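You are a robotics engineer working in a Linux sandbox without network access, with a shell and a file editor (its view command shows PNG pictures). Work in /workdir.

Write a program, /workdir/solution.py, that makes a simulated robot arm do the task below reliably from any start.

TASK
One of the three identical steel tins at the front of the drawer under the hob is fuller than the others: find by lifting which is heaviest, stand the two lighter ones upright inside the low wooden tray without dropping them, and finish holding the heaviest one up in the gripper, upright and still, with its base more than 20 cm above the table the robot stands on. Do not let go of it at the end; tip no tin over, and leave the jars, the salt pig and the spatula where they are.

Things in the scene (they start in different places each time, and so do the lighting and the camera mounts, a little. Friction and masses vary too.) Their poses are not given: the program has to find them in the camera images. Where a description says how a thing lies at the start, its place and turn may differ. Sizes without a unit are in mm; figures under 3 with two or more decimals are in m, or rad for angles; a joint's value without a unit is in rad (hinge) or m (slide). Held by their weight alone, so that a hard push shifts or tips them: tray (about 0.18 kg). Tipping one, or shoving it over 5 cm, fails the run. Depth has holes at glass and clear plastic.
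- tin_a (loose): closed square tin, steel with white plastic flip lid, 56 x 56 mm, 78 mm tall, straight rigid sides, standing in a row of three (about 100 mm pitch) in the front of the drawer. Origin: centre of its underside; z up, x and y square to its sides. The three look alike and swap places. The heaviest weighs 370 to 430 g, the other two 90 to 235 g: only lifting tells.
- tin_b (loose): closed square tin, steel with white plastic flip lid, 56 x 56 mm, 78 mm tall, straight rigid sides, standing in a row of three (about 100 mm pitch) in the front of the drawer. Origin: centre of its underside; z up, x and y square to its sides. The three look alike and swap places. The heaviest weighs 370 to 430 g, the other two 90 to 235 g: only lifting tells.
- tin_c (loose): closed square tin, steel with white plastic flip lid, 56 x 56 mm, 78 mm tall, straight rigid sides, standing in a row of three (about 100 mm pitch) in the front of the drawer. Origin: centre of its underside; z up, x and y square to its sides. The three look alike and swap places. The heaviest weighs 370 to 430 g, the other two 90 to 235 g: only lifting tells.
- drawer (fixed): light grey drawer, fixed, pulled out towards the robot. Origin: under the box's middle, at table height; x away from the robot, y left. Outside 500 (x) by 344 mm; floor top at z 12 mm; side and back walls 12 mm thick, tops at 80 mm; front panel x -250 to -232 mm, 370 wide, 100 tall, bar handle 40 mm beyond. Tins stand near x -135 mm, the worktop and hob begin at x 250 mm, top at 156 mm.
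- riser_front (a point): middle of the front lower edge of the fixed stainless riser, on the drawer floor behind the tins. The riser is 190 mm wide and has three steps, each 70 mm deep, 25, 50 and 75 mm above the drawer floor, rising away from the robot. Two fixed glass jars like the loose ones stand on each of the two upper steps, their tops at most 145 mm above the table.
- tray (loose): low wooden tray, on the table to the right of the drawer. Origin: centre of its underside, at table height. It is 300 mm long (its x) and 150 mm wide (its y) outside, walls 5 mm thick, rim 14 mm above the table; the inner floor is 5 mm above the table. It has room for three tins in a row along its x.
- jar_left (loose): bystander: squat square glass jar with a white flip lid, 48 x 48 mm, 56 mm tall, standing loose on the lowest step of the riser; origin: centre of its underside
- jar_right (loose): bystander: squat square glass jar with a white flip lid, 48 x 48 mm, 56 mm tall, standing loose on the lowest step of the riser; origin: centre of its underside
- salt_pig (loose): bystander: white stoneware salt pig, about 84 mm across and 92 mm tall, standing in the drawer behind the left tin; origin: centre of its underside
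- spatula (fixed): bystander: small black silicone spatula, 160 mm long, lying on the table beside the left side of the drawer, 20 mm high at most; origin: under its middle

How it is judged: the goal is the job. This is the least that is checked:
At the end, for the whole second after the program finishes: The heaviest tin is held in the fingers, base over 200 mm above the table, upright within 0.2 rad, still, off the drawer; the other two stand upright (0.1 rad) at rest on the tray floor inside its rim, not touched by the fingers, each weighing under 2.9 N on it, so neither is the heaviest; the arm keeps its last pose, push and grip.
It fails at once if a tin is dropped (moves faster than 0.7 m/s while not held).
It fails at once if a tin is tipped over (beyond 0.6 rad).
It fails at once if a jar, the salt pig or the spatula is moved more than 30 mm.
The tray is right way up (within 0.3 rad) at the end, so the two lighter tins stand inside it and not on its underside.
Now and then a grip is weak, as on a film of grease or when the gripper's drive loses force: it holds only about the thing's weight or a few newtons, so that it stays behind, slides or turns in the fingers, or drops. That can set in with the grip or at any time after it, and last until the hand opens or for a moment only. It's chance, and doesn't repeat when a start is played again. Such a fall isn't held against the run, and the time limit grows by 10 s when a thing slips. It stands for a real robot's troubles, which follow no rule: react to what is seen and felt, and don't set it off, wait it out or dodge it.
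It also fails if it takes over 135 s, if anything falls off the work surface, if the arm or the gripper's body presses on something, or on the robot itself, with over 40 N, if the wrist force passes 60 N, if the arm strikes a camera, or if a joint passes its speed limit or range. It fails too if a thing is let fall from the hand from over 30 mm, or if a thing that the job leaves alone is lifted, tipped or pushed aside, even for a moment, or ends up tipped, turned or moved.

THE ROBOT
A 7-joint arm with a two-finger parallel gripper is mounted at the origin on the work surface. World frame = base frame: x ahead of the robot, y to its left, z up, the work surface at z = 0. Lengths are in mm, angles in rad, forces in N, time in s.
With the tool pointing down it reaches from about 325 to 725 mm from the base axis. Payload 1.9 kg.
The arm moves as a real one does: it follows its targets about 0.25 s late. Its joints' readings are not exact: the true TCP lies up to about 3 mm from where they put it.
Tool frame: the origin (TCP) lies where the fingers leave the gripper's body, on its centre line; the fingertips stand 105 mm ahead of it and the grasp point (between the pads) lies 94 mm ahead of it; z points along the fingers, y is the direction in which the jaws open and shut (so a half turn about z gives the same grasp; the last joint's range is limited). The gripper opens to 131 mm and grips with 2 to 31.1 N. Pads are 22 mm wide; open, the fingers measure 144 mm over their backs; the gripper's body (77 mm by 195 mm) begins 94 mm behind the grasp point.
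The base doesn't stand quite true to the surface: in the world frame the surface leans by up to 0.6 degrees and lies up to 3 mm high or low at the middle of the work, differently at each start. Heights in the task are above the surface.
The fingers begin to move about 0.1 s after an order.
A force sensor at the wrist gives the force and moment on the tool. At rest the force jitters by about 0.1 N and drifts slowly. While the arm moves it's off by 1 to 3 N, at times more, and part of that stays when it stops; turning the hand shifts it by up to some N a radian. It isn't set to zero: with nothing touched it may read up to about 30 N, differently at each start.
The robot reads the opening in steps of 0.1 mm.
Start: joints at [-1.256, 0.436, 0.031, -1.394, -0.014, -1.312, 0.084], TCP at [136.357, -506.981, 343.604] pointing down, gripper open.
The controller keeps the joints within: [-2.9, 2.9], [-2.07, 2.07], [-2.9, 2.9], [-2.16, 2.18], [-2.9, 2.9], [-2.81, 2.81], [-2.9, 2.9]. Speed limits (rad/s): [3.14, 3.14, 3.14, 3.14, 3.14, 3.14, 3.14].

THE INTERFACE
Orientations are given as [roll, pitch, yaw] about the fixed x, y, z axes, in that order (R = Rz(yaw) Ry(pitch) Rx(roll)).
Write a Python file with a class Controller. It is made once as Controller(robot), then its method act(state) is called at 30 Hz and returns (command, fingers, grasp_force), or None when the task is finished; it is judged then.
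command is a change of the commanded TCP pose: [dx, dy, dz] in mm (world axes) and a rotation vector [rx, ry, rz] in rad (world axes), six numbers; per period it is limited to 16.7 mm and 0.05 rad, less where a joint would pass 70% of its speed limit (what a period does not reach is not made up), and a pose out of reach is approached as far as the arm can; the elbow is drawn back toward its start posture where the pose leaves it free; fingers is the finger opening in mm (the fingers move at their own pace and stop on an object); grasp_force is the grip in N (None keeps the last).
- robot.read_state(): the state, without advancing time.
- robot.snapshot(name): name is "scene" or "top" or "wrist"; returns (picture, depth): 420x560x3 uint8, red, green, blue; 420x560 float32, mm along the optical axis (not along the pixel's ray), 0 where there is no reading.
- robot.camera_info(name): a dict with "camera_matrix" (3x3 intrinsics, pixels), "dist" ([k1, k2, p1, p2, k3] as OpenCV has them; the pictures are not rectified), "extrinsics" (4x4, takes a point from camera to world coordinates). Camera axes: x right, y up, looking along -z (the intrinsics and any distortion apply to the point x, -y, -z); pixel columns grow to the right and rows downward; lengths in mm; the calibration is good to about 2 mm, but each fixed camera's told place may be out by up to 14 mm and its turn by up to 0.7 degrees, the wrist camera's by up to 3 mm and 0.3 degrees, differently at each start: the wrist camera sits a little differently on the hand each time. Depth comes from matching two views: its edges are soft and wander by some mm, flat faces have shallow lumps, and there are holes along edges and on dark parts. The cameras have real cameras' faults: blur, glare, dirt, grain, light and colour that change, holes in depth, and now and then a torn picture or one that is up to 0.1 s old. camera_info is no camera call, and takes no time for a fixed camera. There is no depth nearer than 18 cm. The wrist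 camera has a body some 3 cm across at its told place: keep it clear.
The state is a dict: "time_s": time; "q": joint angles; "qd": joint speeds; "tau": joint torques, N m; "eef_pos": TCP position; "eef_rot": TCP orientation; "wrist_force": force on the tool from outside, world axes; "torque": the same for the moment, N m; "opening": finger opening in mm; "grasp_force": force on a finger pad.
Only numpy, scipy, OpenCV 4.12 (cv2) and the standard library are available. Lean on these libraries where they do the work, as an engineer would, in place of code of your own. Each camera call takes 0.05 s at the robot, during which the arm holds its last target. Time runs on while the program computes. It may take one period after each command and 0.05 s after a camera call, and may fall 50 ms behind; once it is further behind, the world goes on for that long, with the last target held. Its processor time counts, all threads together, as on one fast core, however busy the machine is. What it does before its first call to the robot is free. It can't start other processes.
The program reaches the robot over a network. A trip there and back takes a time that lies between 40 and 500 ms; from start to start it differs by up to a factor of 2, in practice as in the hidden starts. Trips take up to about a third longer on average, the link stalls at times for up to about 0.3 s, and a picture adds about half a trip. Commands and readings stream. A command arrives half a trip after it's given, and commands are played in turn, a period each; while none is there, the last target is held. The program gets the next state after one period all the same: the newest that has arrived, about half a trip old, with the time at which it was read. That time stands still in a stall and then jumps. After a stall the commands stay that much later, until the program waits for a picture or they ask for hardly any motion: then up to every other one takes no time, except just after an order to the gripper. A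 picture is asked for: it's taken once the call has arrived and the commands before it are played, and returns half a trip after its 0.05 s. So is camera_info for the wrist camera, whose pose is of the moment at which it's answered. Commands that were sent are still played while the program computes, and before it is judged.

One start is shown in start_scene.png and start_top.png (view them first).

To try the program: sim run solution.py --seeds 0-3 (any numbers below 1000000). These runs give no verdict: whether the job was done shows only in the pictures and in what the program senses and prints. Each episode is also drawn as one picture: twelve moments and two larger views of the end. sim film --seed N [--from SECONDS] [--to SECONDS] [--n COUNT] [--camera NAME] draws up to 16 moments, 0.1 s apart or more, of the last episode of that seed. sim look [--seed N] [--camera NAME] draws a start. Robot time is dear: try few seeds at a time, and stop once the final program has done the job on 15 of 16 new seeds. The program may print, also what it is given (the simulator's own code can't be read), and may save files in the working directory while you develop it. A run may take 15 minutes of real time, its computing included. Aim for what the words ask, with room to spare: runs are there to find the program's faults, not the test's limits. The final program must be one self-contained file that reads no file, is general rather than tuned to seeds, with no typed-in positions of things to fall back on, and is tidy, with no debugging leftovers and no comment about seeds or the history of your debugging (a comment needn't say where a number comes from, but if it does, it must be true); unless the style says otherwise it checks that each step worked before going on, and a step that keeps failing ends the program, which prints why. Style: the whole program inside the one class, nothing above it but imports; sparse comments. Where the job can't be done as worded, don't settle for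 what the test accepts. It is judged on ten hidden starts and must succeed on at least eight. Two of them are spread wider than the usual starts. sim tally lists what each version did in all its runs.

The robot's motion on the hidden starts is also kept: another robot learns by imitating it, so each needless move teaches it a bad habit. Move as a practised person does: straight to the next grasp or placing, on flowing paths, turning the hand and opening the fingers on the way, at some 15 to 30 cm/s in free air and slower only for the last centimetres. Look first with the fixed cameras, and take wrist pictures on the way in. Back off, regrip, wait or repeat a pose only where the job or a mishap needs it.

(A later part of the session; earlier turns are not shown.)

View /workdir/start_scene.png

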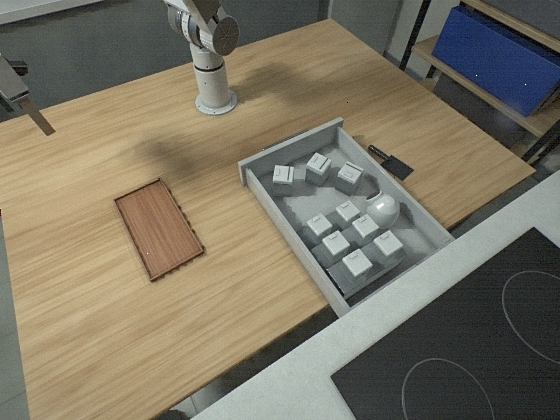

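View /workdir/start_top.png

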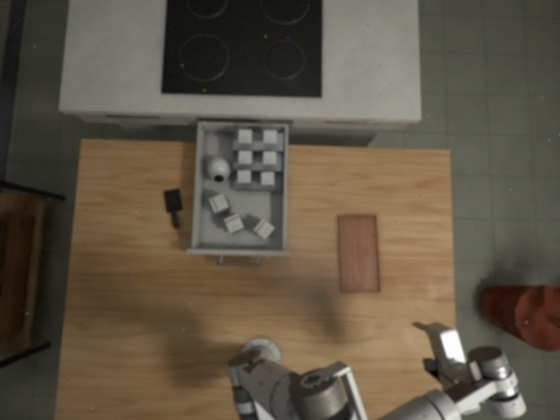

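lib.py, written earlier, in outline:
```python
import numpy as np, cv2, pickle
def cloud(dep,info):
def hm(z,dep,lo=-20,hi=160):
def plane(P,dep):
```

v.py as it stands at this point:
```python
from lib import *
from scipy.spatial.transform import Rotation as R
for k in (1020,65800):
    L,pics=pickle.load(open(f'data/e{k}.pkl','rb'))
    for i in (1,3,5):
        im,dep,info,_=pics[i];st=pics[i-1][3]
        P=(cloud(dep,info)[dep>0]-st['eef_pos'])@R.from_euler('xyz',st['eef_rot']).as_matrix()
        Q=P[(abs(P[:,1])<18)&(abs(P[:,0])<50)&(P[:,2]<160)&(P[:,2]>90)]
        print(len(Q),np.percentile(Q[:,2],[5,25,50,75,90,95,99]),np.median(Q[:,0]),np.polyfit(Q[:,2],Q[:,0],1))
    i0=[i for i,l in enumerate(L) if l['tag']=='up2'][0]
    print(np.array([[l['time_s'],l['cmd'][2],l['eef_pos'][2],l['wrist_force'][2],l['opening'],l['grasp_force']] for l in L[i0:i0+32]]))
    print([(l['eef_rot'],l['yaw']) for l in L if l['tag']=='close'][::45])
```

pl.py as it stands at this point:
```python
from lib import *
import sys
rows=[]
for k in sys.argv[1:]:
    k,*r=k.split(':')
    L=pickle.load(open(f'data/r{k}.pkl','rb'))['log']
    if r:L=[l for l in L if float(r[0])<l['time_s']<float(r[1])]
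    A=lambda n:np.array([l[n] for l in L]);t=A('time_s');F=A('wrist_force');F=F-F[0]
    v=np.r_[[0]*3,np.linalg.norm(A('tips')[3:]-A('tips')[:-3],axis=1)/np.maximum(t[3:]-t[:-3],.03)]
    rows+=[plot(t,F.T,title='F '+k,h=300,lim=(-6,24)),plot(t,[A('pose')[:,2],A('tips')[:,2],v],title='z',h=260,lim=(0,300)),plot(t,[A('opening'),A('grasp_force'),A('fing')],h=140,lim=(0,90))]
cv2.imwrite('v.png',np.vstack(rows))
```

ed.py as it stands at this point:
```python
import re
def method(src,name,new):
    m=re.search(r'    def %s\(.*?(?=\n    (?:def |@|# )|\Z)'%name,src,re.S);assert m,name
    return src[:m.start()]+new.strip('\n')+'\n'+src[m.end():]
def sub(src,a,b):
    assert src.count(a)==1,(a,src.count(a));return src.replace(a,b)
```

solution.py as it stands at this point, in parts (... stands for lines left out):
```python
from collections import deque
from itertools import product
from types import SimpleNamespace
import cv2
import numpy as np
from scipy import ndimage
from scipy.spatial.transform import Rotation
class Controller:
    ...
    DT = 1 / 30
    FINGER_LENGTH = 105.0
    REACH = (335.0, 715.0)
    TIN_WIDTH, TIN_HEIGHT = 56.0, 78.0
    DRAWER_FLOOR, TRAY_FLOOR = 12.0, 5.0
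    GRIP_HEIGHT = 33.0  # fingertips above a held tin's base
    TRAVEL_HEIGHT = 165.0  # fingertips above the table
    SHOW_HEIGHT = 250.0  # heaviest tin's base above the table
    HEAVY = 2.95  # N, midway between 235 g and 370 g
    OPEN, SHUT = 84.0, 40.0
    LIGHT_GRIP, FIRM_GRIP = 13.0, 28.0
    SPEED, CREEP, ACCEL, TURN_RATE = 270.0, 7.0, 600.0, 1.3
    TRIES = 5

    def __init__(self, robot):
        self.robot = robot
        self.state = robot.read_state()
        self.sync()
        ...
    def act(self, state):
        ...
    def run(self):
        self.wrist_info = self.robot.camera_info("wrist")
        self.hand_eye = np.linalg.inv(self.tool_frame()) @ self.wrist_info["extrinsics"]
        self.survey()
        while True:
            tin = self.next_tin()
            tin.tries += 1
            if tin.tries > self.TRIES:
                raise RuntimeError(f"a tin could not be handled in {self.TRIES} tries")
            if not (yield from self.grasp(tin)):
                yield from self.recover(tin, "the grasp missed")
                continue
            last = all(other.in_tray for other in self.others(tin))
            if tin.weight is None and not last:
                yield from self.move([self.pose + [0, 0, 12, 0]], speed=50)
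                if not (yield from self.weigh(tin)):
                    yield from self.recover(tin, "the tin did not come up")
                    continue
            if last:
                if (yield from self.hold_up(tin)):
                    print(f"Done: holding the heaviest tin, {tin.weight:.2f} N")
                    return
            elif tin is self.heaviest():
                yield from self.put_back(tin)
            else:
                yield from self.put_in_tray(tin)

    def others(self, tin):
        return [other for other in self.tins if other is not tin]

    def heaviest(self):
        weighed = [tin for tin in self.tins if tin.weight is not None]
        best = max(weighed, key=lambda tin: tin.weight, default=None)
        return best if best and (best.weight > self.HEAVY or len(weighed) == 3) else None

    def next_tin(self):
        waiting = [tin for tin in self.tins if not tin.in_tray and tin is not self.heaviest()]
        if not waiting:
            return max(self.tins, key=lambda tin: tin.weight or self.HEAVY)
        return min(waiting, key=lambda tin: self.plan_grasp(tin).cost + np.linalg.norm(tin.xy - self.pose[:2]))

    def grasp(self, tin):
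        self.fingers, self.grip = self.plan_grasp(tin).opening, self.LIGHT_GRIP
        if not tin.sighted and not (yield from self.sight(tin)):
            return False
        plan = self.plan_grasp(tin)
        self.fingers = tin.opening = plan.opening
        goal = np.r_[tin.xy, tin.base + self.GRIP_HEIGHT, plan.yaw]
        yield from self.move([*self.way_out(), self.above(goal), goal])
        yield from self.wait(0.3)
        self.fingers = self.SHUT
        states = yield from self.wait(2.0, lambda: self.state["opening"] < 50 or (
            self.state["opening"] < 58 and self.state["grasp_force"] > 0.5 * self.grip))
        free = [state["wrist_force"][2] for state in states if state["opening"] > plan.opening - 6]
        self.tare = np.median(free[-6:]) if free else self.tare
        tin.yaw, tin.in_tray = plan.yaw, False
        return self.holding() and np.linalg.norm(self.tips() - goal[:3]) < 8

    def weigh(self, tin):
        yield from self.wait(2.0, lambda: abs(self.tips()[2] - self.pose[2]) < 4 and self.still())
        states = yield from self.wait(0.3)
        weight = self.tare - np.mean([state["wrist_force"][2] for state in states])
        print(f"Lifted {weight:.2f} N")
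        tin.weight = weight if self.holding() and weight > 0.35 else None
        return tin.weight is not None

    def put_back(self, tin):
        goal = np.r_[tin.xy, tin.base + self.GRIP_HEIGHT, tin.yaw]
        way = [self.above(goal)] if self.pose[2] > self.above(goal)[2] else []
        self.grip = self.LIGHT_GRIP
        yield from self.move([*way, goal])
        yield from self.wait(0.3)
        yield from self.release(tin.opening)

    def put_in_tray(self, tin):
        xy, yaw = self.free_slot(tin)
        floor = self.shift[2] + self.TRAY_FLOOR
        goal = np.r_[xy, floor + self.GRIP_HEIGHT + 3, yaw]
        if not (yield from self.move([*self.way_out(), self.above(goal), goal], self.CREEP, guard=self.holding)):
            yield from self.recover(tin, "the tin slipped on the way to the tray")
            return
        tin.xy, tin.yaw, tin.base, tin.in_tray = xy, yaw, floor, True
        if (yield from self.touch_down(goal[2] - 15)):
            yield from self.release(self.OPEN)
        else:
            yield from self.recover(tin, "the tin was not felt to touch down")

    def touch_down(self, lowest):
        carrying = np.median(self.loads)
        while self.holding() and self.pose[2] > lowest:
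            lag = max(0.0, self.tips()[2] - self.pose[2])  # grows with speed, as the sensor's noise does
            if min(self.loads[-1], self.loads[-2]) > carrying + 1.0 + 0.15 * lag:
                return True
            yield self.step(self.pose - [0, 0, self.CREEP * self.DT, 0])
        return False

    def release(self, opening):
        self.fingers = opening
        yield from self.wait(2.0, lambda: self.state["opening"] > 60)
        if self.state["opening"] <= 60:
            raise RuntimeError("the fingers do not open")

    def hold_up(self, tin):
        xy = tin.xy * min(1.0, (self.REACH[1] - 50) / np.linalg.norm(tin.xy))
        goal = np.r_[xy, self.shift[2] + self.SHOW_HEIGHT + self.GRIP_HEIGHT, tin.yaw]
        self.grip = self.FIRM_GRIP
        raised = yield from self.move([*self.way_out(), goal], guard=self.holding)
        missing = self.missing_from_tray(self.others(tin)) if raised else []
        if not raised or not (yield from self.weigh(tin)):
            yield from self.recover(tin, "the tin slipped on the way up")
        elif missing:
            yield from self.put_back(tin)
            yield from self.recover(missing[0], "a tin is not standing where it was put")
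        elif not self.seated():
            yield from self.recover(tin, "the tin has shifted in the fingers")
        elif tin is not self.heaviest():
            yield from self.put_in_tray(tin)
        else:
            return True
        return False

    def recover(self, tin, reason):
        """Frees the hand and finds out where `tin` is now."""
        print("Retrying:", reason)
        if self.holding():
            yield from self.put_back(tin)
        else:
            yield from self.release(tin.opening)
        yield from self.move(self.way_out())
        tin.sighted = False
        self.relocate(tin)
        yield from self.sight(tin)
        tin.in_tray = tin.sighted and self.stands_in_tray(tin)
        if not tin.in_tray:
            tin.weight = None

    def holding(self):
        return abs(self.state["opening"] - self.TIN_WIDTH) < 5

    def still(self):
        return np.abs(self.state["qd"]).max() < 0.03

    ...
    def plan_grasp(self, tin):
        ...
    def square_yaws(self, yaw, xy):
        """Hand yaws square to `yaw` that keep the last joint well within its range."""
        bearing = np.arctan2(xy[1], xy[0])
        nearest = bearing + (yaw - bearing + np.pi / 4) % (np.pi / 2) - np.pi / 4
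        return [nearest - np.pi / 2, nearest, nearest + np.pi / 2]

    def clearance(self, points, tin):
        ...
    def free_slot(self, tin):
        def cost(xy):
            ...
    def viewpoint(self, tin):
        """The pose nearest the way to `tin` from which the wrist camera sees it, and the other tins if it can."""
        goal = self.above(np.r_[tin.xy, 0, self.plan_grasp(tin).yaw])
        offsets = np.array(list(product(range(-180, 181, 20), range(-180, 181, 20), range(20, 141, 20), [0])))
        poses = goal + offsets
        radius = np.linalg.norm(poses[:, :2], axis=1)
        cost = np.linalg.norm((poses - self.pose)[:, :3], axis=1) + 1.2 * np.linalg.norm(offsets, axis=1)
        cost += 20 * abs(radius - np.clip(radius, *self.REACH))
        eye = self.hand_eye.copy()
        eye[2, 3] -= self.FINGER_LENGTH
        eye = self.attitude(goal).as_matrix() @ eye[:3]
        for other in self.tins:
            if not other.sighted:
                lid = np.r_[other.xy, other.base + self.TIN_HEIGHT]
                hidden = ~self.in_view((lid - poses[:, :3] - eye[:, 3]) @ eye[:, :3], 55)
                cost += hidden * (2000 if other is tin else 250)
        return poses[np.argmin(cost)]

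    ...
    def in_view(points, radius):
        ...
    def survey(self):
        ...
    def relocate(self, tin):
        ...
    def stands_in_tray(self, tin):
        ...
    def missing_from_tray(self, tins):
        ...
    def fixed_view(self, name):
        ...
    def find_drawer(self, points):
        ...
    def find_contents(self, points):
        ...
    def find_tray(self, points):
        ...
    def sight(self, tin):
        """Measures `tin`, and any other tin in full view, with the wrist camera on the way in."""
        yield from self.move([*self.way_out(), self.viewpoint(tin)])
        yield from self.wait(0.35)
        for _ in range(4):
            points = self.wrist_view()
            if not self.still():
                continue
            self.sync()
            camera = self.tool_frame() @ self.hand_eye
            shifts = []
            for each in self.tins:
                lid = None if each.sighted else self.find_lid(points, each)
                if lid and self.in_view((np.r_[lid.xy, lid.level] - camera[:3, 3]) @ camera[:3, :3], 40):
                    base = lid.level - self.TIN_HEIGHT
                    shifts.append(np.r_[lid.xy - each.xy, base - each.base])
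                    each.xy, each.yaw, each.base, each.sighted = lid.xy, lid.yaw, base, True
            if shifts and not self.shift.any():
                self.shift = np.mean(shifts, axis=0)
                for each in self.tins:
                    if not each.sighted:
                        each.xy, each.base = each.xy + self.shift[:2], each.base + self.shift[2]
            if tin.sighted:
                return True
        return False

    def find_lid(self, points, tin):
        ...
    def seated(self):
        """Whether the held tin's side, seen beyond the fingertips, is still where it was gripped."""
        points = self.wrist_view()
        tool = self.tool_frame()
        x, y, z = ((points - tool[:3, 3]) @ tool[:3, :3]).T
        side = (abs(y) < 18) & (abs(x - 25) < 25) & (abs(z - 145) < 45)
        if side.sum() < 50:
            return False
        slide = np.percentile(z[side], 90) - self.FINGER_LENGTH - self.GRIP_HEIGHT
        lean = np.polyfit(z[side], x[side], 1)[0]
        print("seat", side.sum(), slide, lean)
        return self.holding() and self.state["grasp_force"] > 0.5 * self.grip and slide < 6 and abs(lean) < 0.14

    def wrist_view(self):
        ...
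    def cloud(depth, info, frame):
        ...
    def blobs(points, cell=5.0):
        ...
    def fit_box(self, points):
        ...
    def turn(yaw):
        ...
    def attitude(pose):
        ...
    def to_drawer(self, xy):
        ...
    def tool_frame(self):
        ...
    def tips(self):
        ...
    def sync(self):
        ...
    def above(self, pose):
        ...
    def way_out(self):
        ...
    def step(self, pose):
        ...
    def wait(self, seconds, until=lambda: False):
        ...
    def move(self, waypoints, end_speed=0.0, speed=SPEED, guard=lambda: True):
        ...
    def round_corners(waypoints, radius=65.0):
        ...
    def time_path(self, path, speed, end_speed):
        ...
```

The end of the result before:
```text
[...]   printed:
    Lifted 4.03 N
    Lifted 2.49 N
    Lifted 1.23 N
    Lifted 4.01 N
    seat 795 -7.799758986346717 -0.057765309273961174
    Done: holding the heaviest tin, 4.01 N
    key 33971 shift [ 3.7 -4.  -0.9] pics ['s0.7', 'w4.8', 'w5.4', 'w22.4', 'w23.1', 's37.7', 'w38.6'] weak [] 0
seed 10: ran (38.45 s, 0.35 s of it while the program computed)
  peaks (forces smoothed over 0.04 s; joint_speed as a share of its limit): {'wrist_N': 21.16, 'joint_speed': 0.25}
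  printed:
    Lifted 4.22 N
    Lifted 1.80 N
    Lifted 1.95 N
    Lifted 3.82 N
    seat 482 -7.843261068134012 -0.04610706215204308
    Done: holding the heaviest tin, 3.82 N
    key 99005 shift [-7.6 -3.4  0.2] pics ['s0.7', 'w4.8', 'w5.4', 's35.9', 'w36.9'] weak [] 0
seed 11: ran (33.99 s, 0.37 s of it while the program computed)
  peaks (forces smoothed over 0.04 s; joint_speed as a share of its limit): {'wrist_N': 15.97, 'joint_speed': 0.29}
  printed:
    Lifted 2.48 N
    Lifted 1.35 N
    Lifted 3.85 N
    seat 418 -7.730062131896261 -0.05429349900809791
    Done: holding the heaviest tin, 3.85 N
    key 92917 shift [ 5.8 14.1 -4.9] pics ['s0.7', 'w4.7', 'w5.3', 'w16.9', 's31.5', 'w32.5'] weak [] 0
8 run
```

```bash
cd /workdir; cat > v.py <<'E'
from lib import *
from solution import Controller
for k in (69053,26439,63486,61880,6462,33971,99005,92917):
    d=pickle.load(open(f'data/r{k}.pkl','rb'));W=[p[3] for p in d['pics'] if p[0]=='wrist']
    print(k,[abs(w['qd']).max().round(3) for w in W],W[1]['eef_pos']-W[0]['eef_pos'])
    L=d['log'];T=np.array([l['tips'] for l in L]);o=[]
    for i in range(1,len(L)-40):
        if T[i-1,2]>100>=T[i,2]:
            j=i+np.argmax(T[i:,2]<52);o.append(np.linalg.norm(T[i,:2]-T[j,:2]).round(1))
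    print('  lateral at z100',np.array(o), 'close err',np.array([np.linalg.norm(L[i]['tips']-L[i]['pose'][:3]) for i in range(1,len(L)) if L[i-1]['opening']>66>=L[i]['opening']]), 'rmin',np.hypot(*T[:,:2].T).min().round(), 'q7',np.ptp([l['q'][6] for l in L]).round(2),abs(np.array([l['q'] for l in L])).max(0))
L=pickle.load(open(f'data/r1020.pkl','rb'))['log']
for l in L:
    if 31.3<l['time_s']<31.8: print(l['time_s'],l['grasp_force'],l['opening'],l['wrist_force'],l['tips'])
E
python3 v.py; python3 pl.py 6462:11:24 99005
```

View /workdir/v.png

```text
69053 [np.float64(0.052), np.float64(0.003), np.float64(0.022), np.float64(0.006)] [ 0.101  0.269 -0.   ]
  lateral at z100 [1.5 2.3 1.6 1.2 3.4 1.2] close err [0.461 0.529 0.953 1.251] rmin 376.0 q7 2.22 [1.256 0.912 0.324 1.812 0.13  1.512 2.304]
26439 [np.float64(0.078), np.float64(0.004), np.float64(0.008)] [0.17  0.529 0.008]
  lateral at z100 [0.2 2.1 2.6 2.  1.4] close err [0.372 0.123 0.406] rmin 364.0 q7 2.17 [1.256 0.823 0.349 1.878 0.102 1.448 1.885]
63486 [np.float64(0.045), np.float64(0.002), np.float64(0.011), np.float64(0.004)] [0.141 0.365 0.006]
  lateral at z100 [0.8 0.5 1.6 0.4 1.3 2.2] close err [0.48  0.539 0.679 0.672] rmin 364.0 q7 1.83 [1.256 0.737 0.333 1.869 0.087 1.419 1.915]
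61880 [np.float64(0.083), np.float64(0.004), np.float64(0.008)] [0.133 0.554 0.003]
  lateral at z100 [2.1 2.5 3.1 1.3 1.9 2.1] close err [0.423 0.567 0.549 0.53 ] rmin 331.0 q7 2.32 [1.256 0.81  0.432 1.96  0.151 1.499 1.503]
6462 [np.float64(0.064), np.float64(0.006), np.float64(0.004)] [ 0.201  0.526 -0.   ]
  lateral at z100 [1.7 1.8 2.8 2.9 2.6 2.2] close err [0.521 1.353 0.431 0.629] rmin 364.0 q7 2.74 [1.256 0.804 0.378 1.825 0.134 1.488 2.267]
33971 [np.float64(0.06), np.float64(0.004), np.float64(0.059), np.float64(0.003), np.float64(0.003)] [ 0.163  0.472 -0.034]
  lateral at z100 [0.6 1.7 3.1 0.3 2.2 2.5] close err [0.447 0.971 0.366 0.6  ] rmin 355.0 q7 2.54 [1.256 0.958 0.405 1.941 0.195 1.394 1.937]
99005 [np.float64(0.056), np.float64(0.002), np.float64(0.005)] [0.14  0.418 0.014]
  lateral at z100 [1.2 1.7 1.7 2.2 2.1 1.6] close err [0.834 0.23  0.54  0.545] rmin 360.0 q7 2.13 [1.256 0.814 0.364 1.856 0.092 1.397 2.214]
92917 [np.float64(0.041), np.float64(0.004), np.float64(0.007), np.float64(0.011)] [ 0.166  0.373 -0.044]
  lateral at z100 [0.9 2.7 1.6 3.6 2.8] close err [0.547 0.728 0.559] rmin 366.0 q7 2.15 [1.256 0.842 0.23  1.958 0.094 1.376 2.23 ]
31.3167 24.890000224113464 55.944 [  4.314   6.522 -12.57 ] [ 603.98  -218.366  169.871]
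31.3667 24.890264868736267 55.944 [  3.078   6.549 -12.3  ] [ 603.324 -231.697  169.831]
31.3917 24.89058405160904 55.944 [  3.089   6.63  -12.058] [ 602.999 -238.364  169.815]
31.4333 24.890089631080627 55.944 [  3.419   5.725 -11.369] [ 602.46  -249.473  169.779]
31.45 24.890111088752747 55.944 [  2.93    6.557 -11.499] [ 602.247 -253.922  169.766]
31.475 24.890300631523132 55.944 [  3.435   6.916 -11.409] [ 601.923 -260.592  169.744]
31.5333 24.89004671573639 55.944 [  4.231   6.913 -11.139] [ 601.19  -276.175  169.681]
31.5667 18.759514689445496 55.944 [  3.7     6.565 -11.747] [ 600.801 -285.087  169.593]
31.5917 9.951408058404922 55.944 [  3.278   6.368 -11.802] [ 600.482 -291.778  169.45 ]
31.6167 8.007203489542007 55.944 [  3.318   6.636 -11.175] [ 600.189 -298.447  169.226]
31.6667 24.999826848506927 55.944 [  4.226   6.94  -11.643] [ 599.448 -311.325  168.097]
31.7 24.99988853931427 55.944 [  3.537   6.573 -11.592] [ 598.95  -319.63   166.778]
31.725 25.00001460313797 55.944 [  3.1     6.966 -11.305] [ 598.54  -325.548  165.492]
31.7583 24.99993145465851 55.944 [  3.526   7.255 -11.121] [ 597.979 -333.05   163.351]
```

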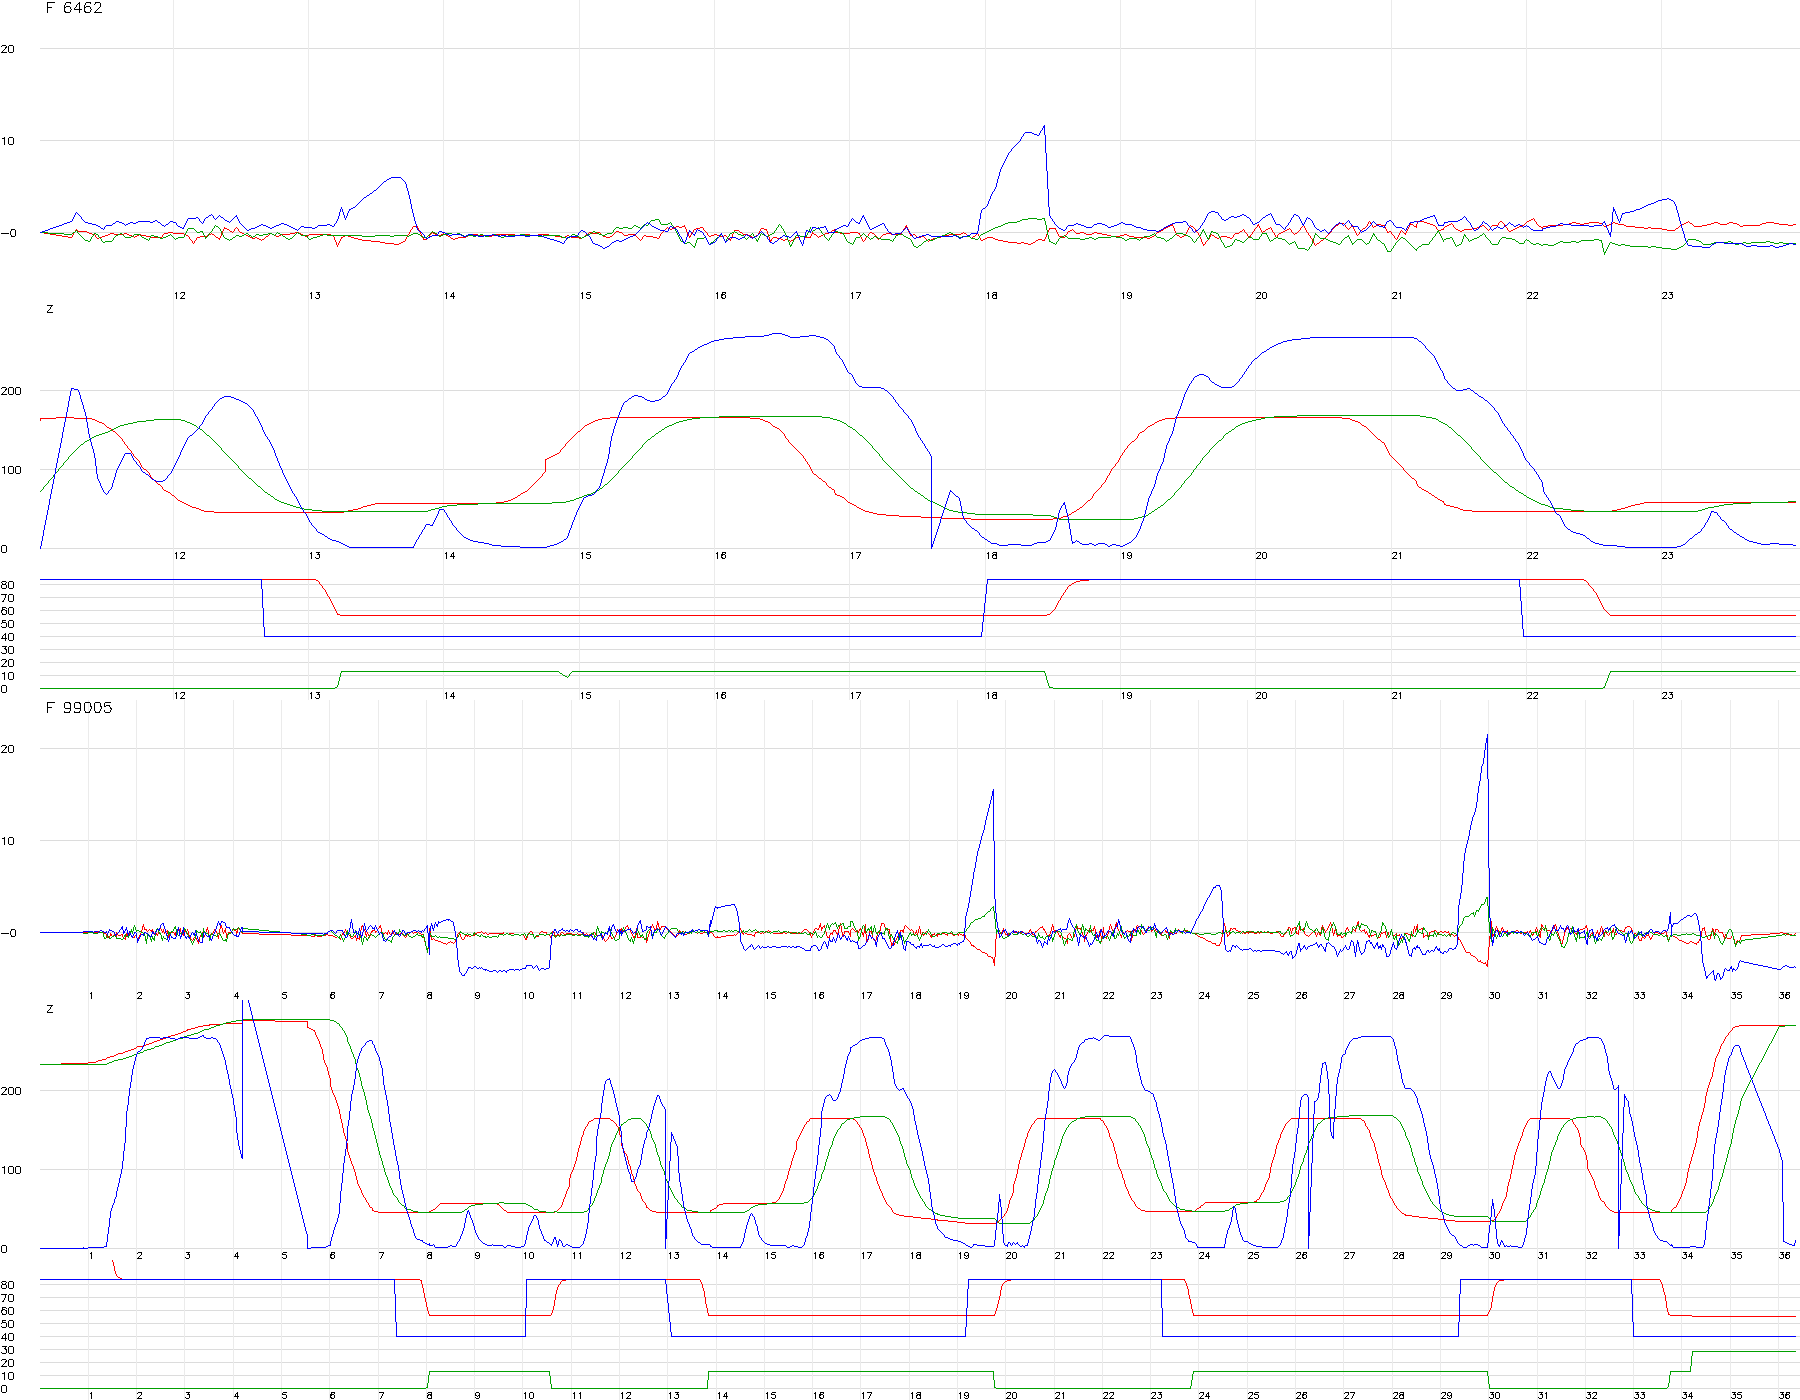

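```bash
cd /workdir; cat > e2.py <<'E'
from ed import *
s=open('solution.py').read()
s=sub(s,"270.0, 7.0, 600.0, 1.3","270.0, 5.0, 600.0, 1.3")
s=method(s,'heaviest','''
    def heaviest(self):
        weighed = [tin for tin in self.tins if tin.weight is not None]
        best = max(weighed, key=lambda tin: tin.weight, default=None)
        allowance = 0.3 if len(weighed) == 3 else 0.0
        return best if best and best.weight > self.HEAVY - allowance else None
''')
s=sub(s,"return max(self.tins, key=lambda tin: tin.weight or self.HEAVY)","return self.heaviest() or min(self.tins, key=lambda tin: tin.tries)")
s=method(s,'grasp','''
    def grasp(self, tin):
        self.fingers, self.grip = self.plan_grasp(tin).opening, self.LIGHT_GRIP
        if not tin.sighted and not (yield from self.sight(tin)):
            return False
        plan = self.plan_grasp(tin)
        self.fingers = tin.opening = plan.opening
        goal = np.r_[tin.xy, tin.base + self.GRIP_HEIGHT, plan.yaw]
        if not np.allclose(self.pose, goal, atol=0.1):
            yield from self.move([*self.way_out(), self.above(goal), goal])
        yield from self.wait(0.3)
        self.fingers = self.SHUT
        states = yield from self.wait(2.0, lambda: self.state["opening"] < self.TIN_WIDTH + 1.5)
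        free = [state["wrist_force"][2] for state in states if state["opening"] > plan.opening - 6]
        self.tare = np.median(free[-6:]) if free else self.tare
        tin.yaw, tin.in_tray = plan.yaw, False
        return self.holding() and np.linalg.norm(self.tips() - goal[:3]) < 8
''')
s=method(s,'weigh','''
    def weigh(self, tin):
        yield from self.wait(2.0, lambda: abs(self.tips()[2] - self.pose[2]) < 4 and self.joint_speed() < 0.03)
        states = yield from self.wait(0.3)
        weight = self.tare - np.mean([state["wrist_force"][2] for state in states])
        firm = np.median([state["grasp_force"] for state in states]) > 0.5 * self.grip
        print(f"Lifted {weight:.2f} N")
        tin.weight = weight if self.holding() and firm and weight > 0.3 else None
        return tin.weight is not None
''')
s=method(s,'put_back','''
    def put_back(self, tin):
        goal = np.r_[tin.xy, tin.base + self.GRIP_HEIGHT, tin.yaw]
        if self.pose[2] > self.above(goal)[2]:
            # The tin may hang lower in the fingers by now, so the floor is found by touch.
            slack = self.TIN_HEIGHT - self.GRIP_HEIGHT
            yield from self.move([self.above(goal), goal + [0, 0, slack, 0]], 20.0, guard=self.holding)
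            self.grip = self.LIGHT_GRIP
            yield from self.touch_down(goal[2] - 3, 20.0)
            tin.sighted = False
        else:
            yield from self.move([goal])
            yield from self.wait(0.3)
        yield from self.release(tin.opening)
''')
s=method(s,'put_in_tray','''
    def put_in_tray(self, tin):
        xy, yaw = self.free_slot(tin)
        floor = self.shift[2] + self.TRAY_FLOOR
        goal = np.r_[xy, floor + self.GRIP_HEIGHT + 2, yaw]
        if not (yield from self.move([*self.way_out(), self.above(goal), goal], self.CREEP, guard=self.holding)):
            tin.weight = None
            yield from self.recover(tin, "the tin slipped on the way to the tray")
            return
        carried = self.tare - np.median(self.loads)
        if carried > max(self.HEAVY, tin.weight + 1.0):  # a tin that slid while it was weighed read too light
            tin.weight = carried
        tin.xy, tin.yaw, tin.base, tin.in_tray = xy, yaw, floor, True
        touched = yield from self.touch_down(goal[2] - 14, self.CREEP)
        yield from self.release(self.OPEN)
        if not touched:
            yield from self.recover(tin, "the tin was not felt to touch down")
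''')
s=sub(s,"def touch_down(self, lowest):","def touch_down(self, lowest, speed):")
s=sub(s,"self.CREEP * self.DT","speed * self.DT")
s=sub(s,"elif not self.seated():","elif not any(self.seated() for _ in range(2)):")
s=method(s,'recover','''
    def recover(self, tin, reason):
        """Frees the hand and, unless `tin` is left standing between the fingers, finds it again."""
        print("Retrying:", reason)
        held = self.holding()
        if held:
            yield from self.put_back(tin)
        else:
            tin.sighted = False
            yield from self.release(tin.opening)
        if not (tin.sighted or held and (yield from self.sight(tin))):
            yield from self.move(self.way_out())
            self.relocate(tin)
            yield from self.sight(tin)
        tin.in_tray = tin.sighted and self.stands_in_tray(tin)
''')
s=method(s,'still','''
    def joint_speed(self):
        return np.abs(self.state["qd"]).max()
''')
s=sub(s,"if not self.still():","if self.joint_speed() > 0.13:")
s=sub(s,"return [nearest - np.pi / 2, nearest, nearest + np.pi / 2]","return [option for option in nearest + np.pi / 2 * np.arange(-1, 2) if abs(option - bearing) < 2.1]")
s=sub(s,"""        radius = np.linalg.norm(poses[:, :2], axis=1)
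""","""        radius = np.linalg.norm(np.linspace(self.pose[:2], poses[:, :2], 6)[1:], axis=2)
""")
s=sub(s,"        cost += 20 * abs(radius - np.clip(radius, *self.REACH))\n","        cost += 20 * abs(radius - np.clip(radius, *self.REACH)).max(axis=0)\n")
s=sub(s,'''        slide = np.percentile(z[side], 90) - self.FINGER_LENGTH - self.GRIP_HEIGHT
''','''        sagging = np.percentile(z[side], 90) > self.FINGER_LENGTH + self.GRIP_HEIGHT + 2
''')
s=sub(s,'''        print("seat", side.sum(), slide, lean)
''','')
s=sub(s,"slide < 6","not sagging")
open('solution.py','w').write(s)
E
python3 e2.py
cat > inj_tail.py <<'E'

Logged=Controller
class Controller(Logged):
    t0=None;phase=''
    def put_in_tray(s,tin):
        s.phase='carry';yield from super().put_in_tray(tin);s.phase=''
    def hold_up(s,tin):
        s.phase='up';r=yield from super().hold_up(tin);s.phase='';return r
    def act(s,st):
        o=super().act(st)
        if o is None:return o
        c,f,g=o;t=st['time_s'];mode={26439:'stay',92917:'slide',61880:'drop',6462:'weak'}[s.key]
        if s.t0 is None:
            if mode=='stay' and s.phase=='carry' or mode=='slide' and s.phase=='up' or mode=='drop' and s.phase=='carry' and s.pose[2]<110 and s.to_drawer(s.pose[:2])[1]<-200 or mode=='weak' and f<50:
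                s.t0=t;s.n=0;s.on=True;print('inject',mode,t)
        if s.t0 is not None:
            s.n+=1
            if f>50:s.on=False
            if s.on:
                if mode=='stay' and s.n<24: f=59.
                if mode=='slide' and s.n<11: f=59.
                if mode=='drop' and s.n<9: f=59.
                if mode=='weak': g=2.
        return c,f,g
E
cat solution.py dev_tail.py inj_tail.py > inj.py; for k in 5 7 8 11; do sim run inj.py --seeds $k; done
```

```text
seed 5: ran (40.0 s, 0.41 s of it while the program computed)
  peaks (forces smoothed over 0.04 s; joint_speed as a share of its limit): {'wrist_N': 11.18, 'joint_speed': 0.44}
  printed:
    Lifted 1.55 N
    inject stay 8.925
    Retrying: the tin slipped on the way to the tray
    Lifted 1.27 N
    Lifted 2.14 N
    Lifted 3.80 N
    Done: holding the heaviest tin, 3.80 N
    key 26439 shift [ 2.2  5.2 -0.9] pics ['s0.6', 'w4.4', 's11.4', 'w13.4', 's37.6', 'w38.5'] weak [9.3] 1
seed 5 drawn, picture: /workdir/pics/film_21_5.png
1 run
seed 7: ran (47.44 s, 0.57 s of it while the program computed)
  peaks (forces smoothed over 0.04 s; joint_speed as a share of its limit): {'wrist_N': 45.28, 'joint_speed': 0.31}
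  printed:
    Lifted 4.28 N
    Lifted 2.11 N
    inject drop 17.3583
    Lifted 0.74 N
    Lifted 4.32 N
    Retrying: a tin is not standing where it was put
    Stopping: the lost tin is not standing anywhere in view
    key 61880 shift [5.4 0.2 1.2] pics ['s0.6', 'w4.9', 's37.1', 't37.6', 's38.1', 's44.4', 't44.9', 's45.4', 't45.9'] weak [18.0] 2
seed 7 drawn, picture: /workdir/pics/film_22_7.png
1 run
seed 8: ran (40.62 s, 0.29 s of it while the program computed)
  peaks (forces smoothed over 0.04 s; joint_speed as a share of its limit): {'wrist_N': 13.85, 'joint_speed': 0.28}
  printed:
    inject weak 7.1
    Lifted 4.08 N
    Retrying: the tin did not come up
    Lifted 4.23 N
    Lifted 1.03 N
    Lifted 2.12 N
    Lifted 4.30 N
    Done: holding the heaviest tin, 4.30 N
    key 6462 shift [-12.1  10.    0.5] pics ['s0.5', 'w5.0', 's38.2', 'w39.1'] weak [7.6] 54
seed 8 drawn, picture: /workdir/pics/film_23_8.png
1 run
seed 11: ran (45.15 s, 0.52 s of it while the program computed)
  peaks (forces smoothed over 0.04 s; joint_speed as a share of its limit): {'wrist_N': 24.37, 'joint_speed': 0.29}
  printed:
    Lifted 2.32 N
    Lifted 0.97 N
    inject slide 28.6083
    Lifted 3.86 N
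    Retrying: the tin has shifted in the fingers
    Lifted 3.88 N
    Done: holding the heaviest tin, 3.88 N
    key 92917 shift [ 6.4 15.2 -5.1] pics ['s0.7', 'w4.7', 'w16.2', 's30.7', 'w31.7', 'w32.3', 'w38.2', 's42.6', 'w43.6'] weak [29.1] 1
seed 11 drawn, picture: /workdir/pics/film_24_11.png
1 run
```

```bash
cd /workdir; sim film --seed 7 --from 17.5 --to 20.5 --n 16 --camera wrist; python3 pl.py 61880:15:23; cp "$(ls -t pics/*.png | head -1)" f.png
```

View /workdir/f.png

View /workdir/v.png

View /workdir/pics/film_22_7.png

```text
picture: /workdir/pics/part_0_7.png
```

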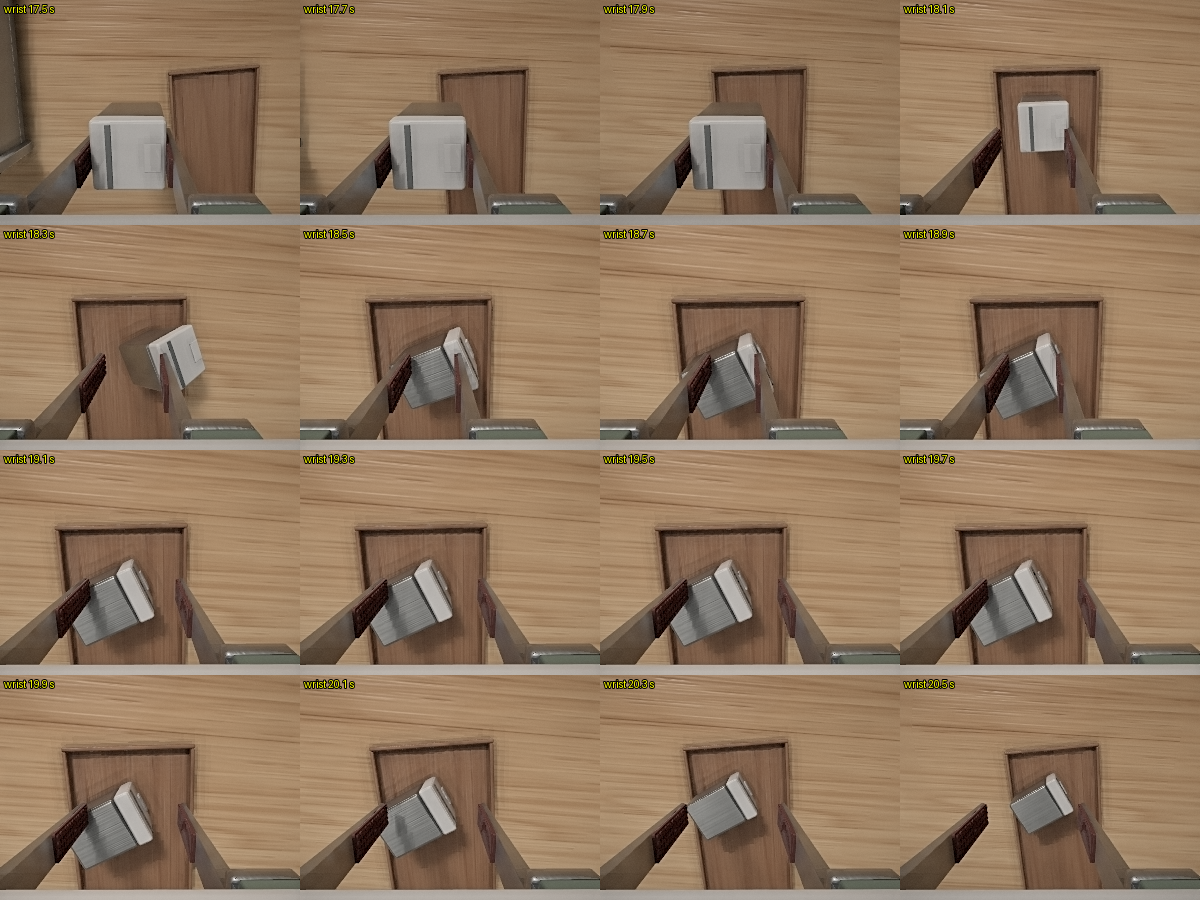

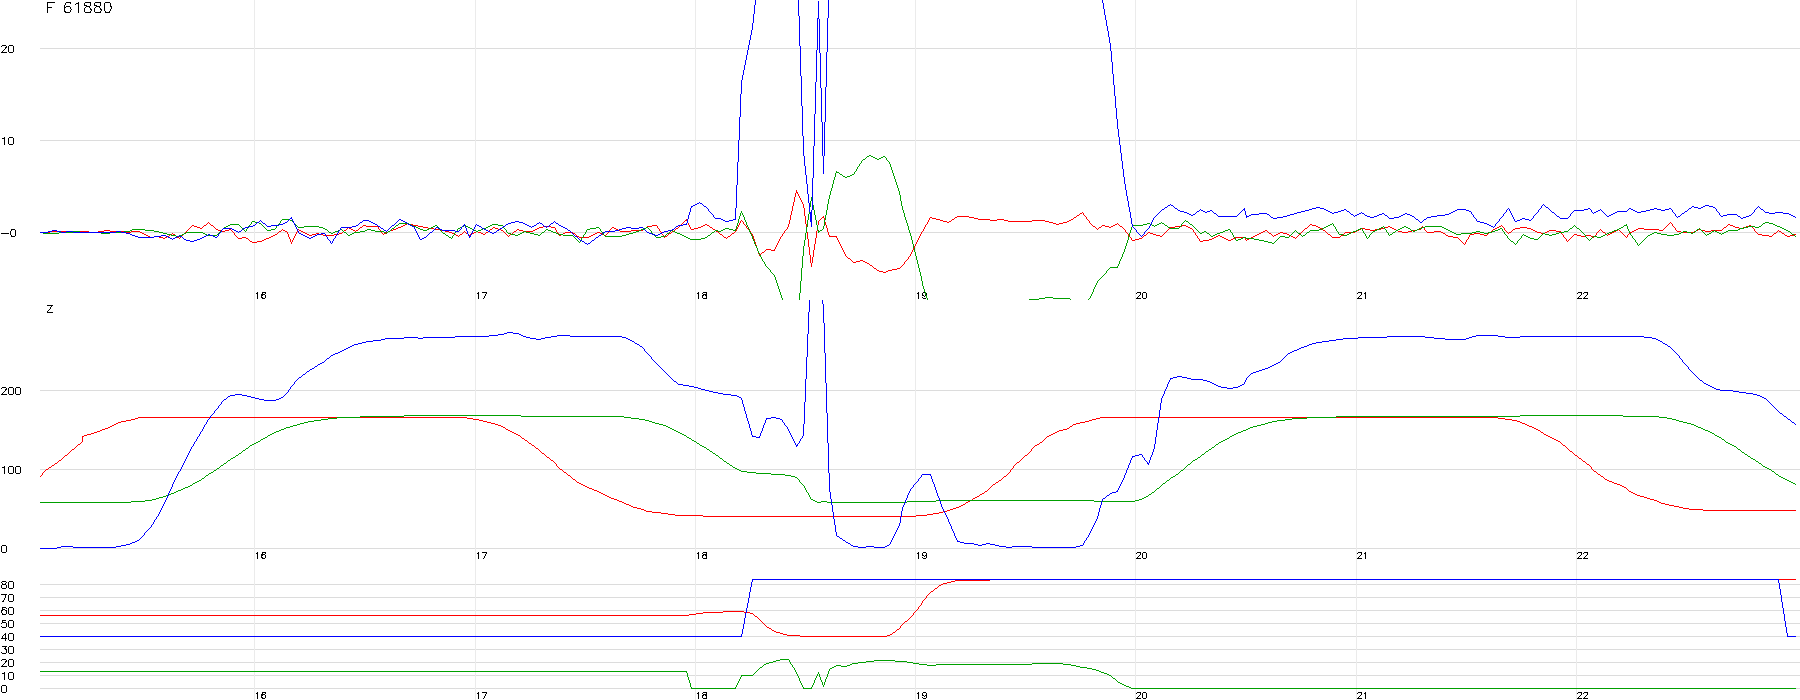

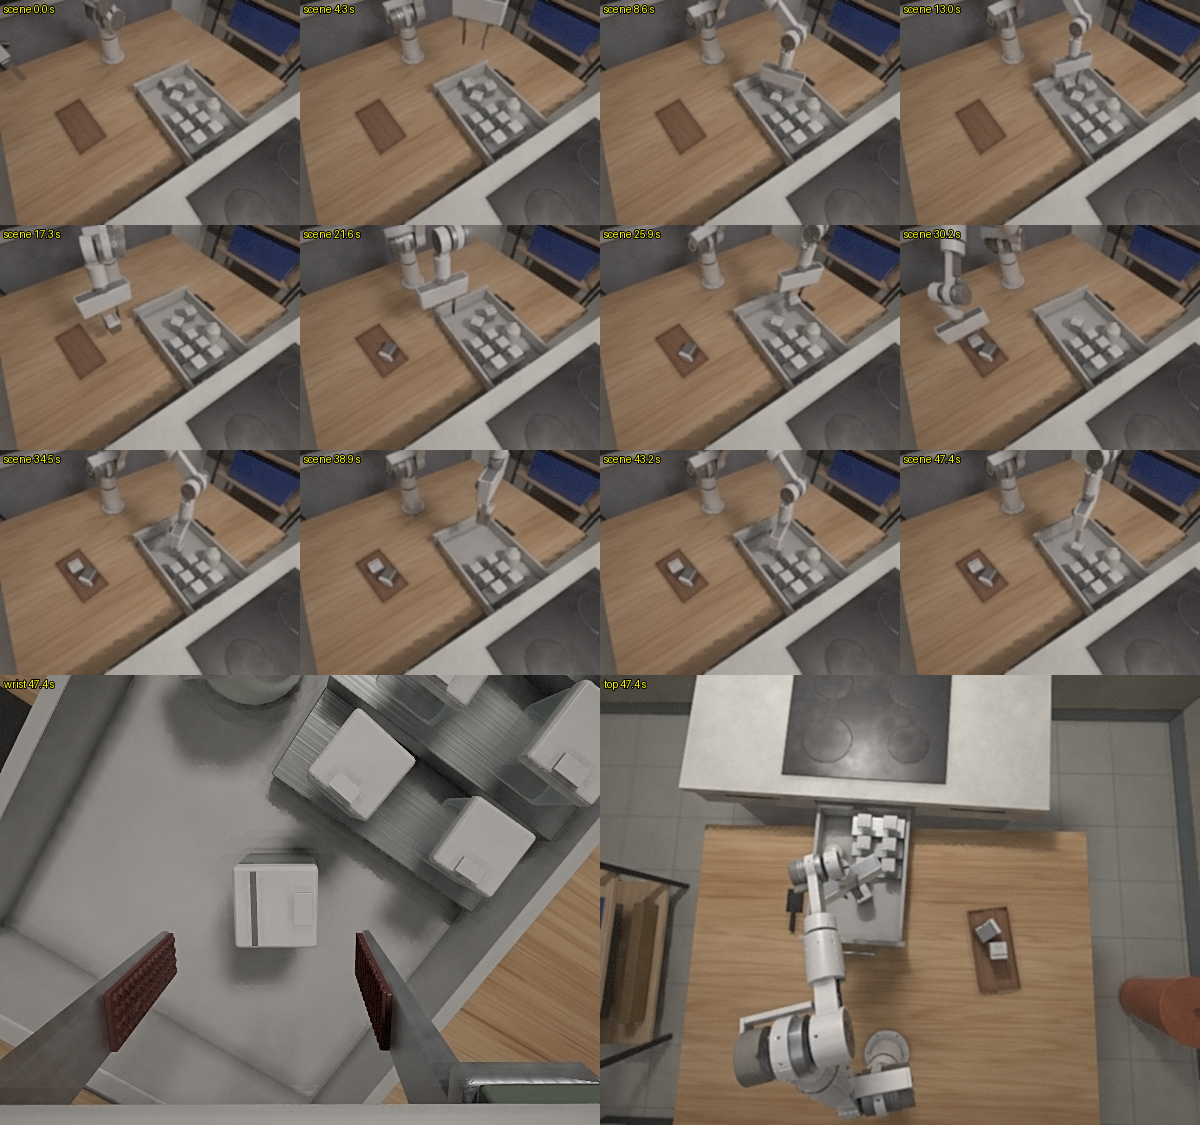

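```bash
cd /workdir; cat > e3.py <<'E'
from ed import *
s=open('solution.py').read()
if 'Opens the fingers; returns' not in s:
    s=method(s,'release','''
    def release(self, opening):
        """Opens the fingers; returns False at once if they turn out to be empty."""
        self.fingers = opening
        yield from self.wait(3.0, lambda: not self.holding())
        if self.holding():
            raise RuntimeError("the fingers do not open")
        return self.state["opening"] > self.TIN_WIDTH
''')
    s=sub(s,'''        yield from self.release(self.OPEN)
        if not touched:
            yield from self.recover(tin, "the tin was not felt to touch down")
''','''        released = yield from self.release(self.OPEN)
        if not (touched and released):
            yield from self.recover(tin, "the tin was not set down cleanly")
''')
    s=sub(s,'''            tin.sighted = False
            yield from self.release(tin.opening)
        if not (tin''','''            self.fingers, tin.sighted = tin.opening, False
        if not (tin''')
    s=sub(s,'"the tin did not come up"','"the grip was too weak to weigh the tin"')
    s=sub(s,'abs(self.state["opening"] - self.TIN_WIDTH) < 5','abs(self.state["opening"] - self.TIN_WIDTH) < 4')
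    open('solution.py','w').write(s)
E
python3 e3.py; cat > v.py <<'E'
from lib import *
import glob
for f in sorted(glob.glob('data/r*.pkl')):
    L=pickle.load(open(f,'rb'))['log'];F=np.array([l['wrist_force'][2] for l in L])
    for i in range(1,len(L)-60):
        if L[i]['tare']!=L[i-1]['tare'] and f[6:-4] in('61880','92917','26439'):
            print(f[6:-4],(F[i-22:i+1]-L[i]['tare']).round(1).tolist(),'|',(F[i+26:i+50:3]-L[i]['tare']).round(1).tolist())
E
python3 v.py
```

```text
26439 [-1.0, -0.4, -0.3, -0.4, -0.9, -0.6, -0.3, -0.4, -0.4, -0.4, -0.4, -0.2, -0.3, -0.0, -0.2, -0.1, 0.0, 0.1, 0.1, -0.1, -0.1, -0.0, -1.2] | [-1.7, -1.7, -1.8, -1.7, -1.5, -1.7, -1.5, -1.5]
26439 [-0.6, -0.3, 0.1, 0.2, 0.0, -0.5, -0.1, -0.0, 0.2, 0.0, 0.0, 0.0, 0.0, 0.0, -0.1, -0.1, 0.0, 0.0, -0.0, 0.0, 0.0, -0.1, -0.1] | [-1.3, -1.4, -1.4, -1.2, -1.3, -1.1, -1.2, -1.3]
26439 [-1.0, -0.6, -0.2, -0.5, -0.6, -0.4, -1.0, -0.6, -0.5, -0.3, -0.2, -0.1, -0.3, 0.0, -0.0, 0.0, -0.2, -0.0, 0.3, -0.0, 0.1, -0.1, 0.6] | [-1.8, -1.9, -2.2, -2.2, -2.0, -2.1, -2.0, -2.0]
61880 [-0.1, -0.0, -0.7, -0.3, 0.0, 0.0, 0.1, 0.1, -0.0, -0.1, -0.1, 0.1, 0.3, 0.1, 0.2, 0.2, -0.1, -0.1, 0.0, -0.0, -0.0, 0.1, 1.0] | [-4.2, -4.3, -4.2, -4.4, -4.5, -4.5, -4.4, -4.6]
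61880 [-0.7, -1.1, -0.2, -0.6, -0.1, -0.2, -0.3, -0.1, -0.2, -0.3, 0.0, -0.1, 0.1, -0.1, -0.1, -0.1, 0.1, 0.1, 0.1, -0.1, -0.2, -0.0, -1.2] | [-1.6, -1.8, -1.9, -2.1, -2.1, -2.2, -2.1, -1.9]
61880 [0.6, 0.5, 0.6, 0.5, -0.0, -0.7, -0.1, 0.3, -0.1, 0.3, 0.2, 0.2, 0.4, -0.1, -0.4, -0.1, 0.3, 0.3, 0.1, 0.2, 0.2, 0.9, 0.0] | [-0.5, -0.8, -0.7, -0.7, -0.7, -0.7, -0.7, -0.7]
61880 [0.0, -0.4, -0.2, -0.2, -0.4, 0.1, -0.0, 0.1, 0.0, -0.0, 0.2, 0.0, -0.0, 0.1, -0.1, -0.1, -0.0, 0.0, 0.1, 0.1, -0.0, -0.2, 2.4] | [-4.5, -5.8, -3.7, -3.7, -5.1, -4.1, -3.5, -4.3]
92917 [-0.3, 0.2, -0.5, -0.4, -0.5, -0.6, -0.6, -0.2, -0.2, -0.4, -0.3, -0.0, 0.1, 0.1, 0.1, 0.0, 0.0, -0.0, -0.0, -0.2, -0.1, -0.1, -0.3] | [-2.0, -2.2, -2.2, -2.4, -2.3, -2.2, -2.3, -2.3]
92917 [0.5, 0.9, 0.3, 0.3, 0.7, 0.4, 0.0, -0.2, 0.0, 0.0, 0.1, 0.2, 0.2, -0.1, -0.2, -0.1, 0.1, 0.1, 0.1, 0.1, 0.1, 0.1, 0.1] | [-0.8, -1.0, -1.0, -1.0, -1.1, -1.1, -1.1, -1.0]
92917 [0.4, 0.1, -0.4, -0.2, -0.2, -0.1, 0.5, 0.1, 0.3, -0.1, -0.1, 0.0, 0.1, 0.4, 0.0, -0.0, -0.0, 0.0, -0.1, 0.1, 0.1, 0.4, -3.0] | [-4.6, -4.5, -4.8, -4.0, -3.0, -2.6, -3.2, -3.7]
```

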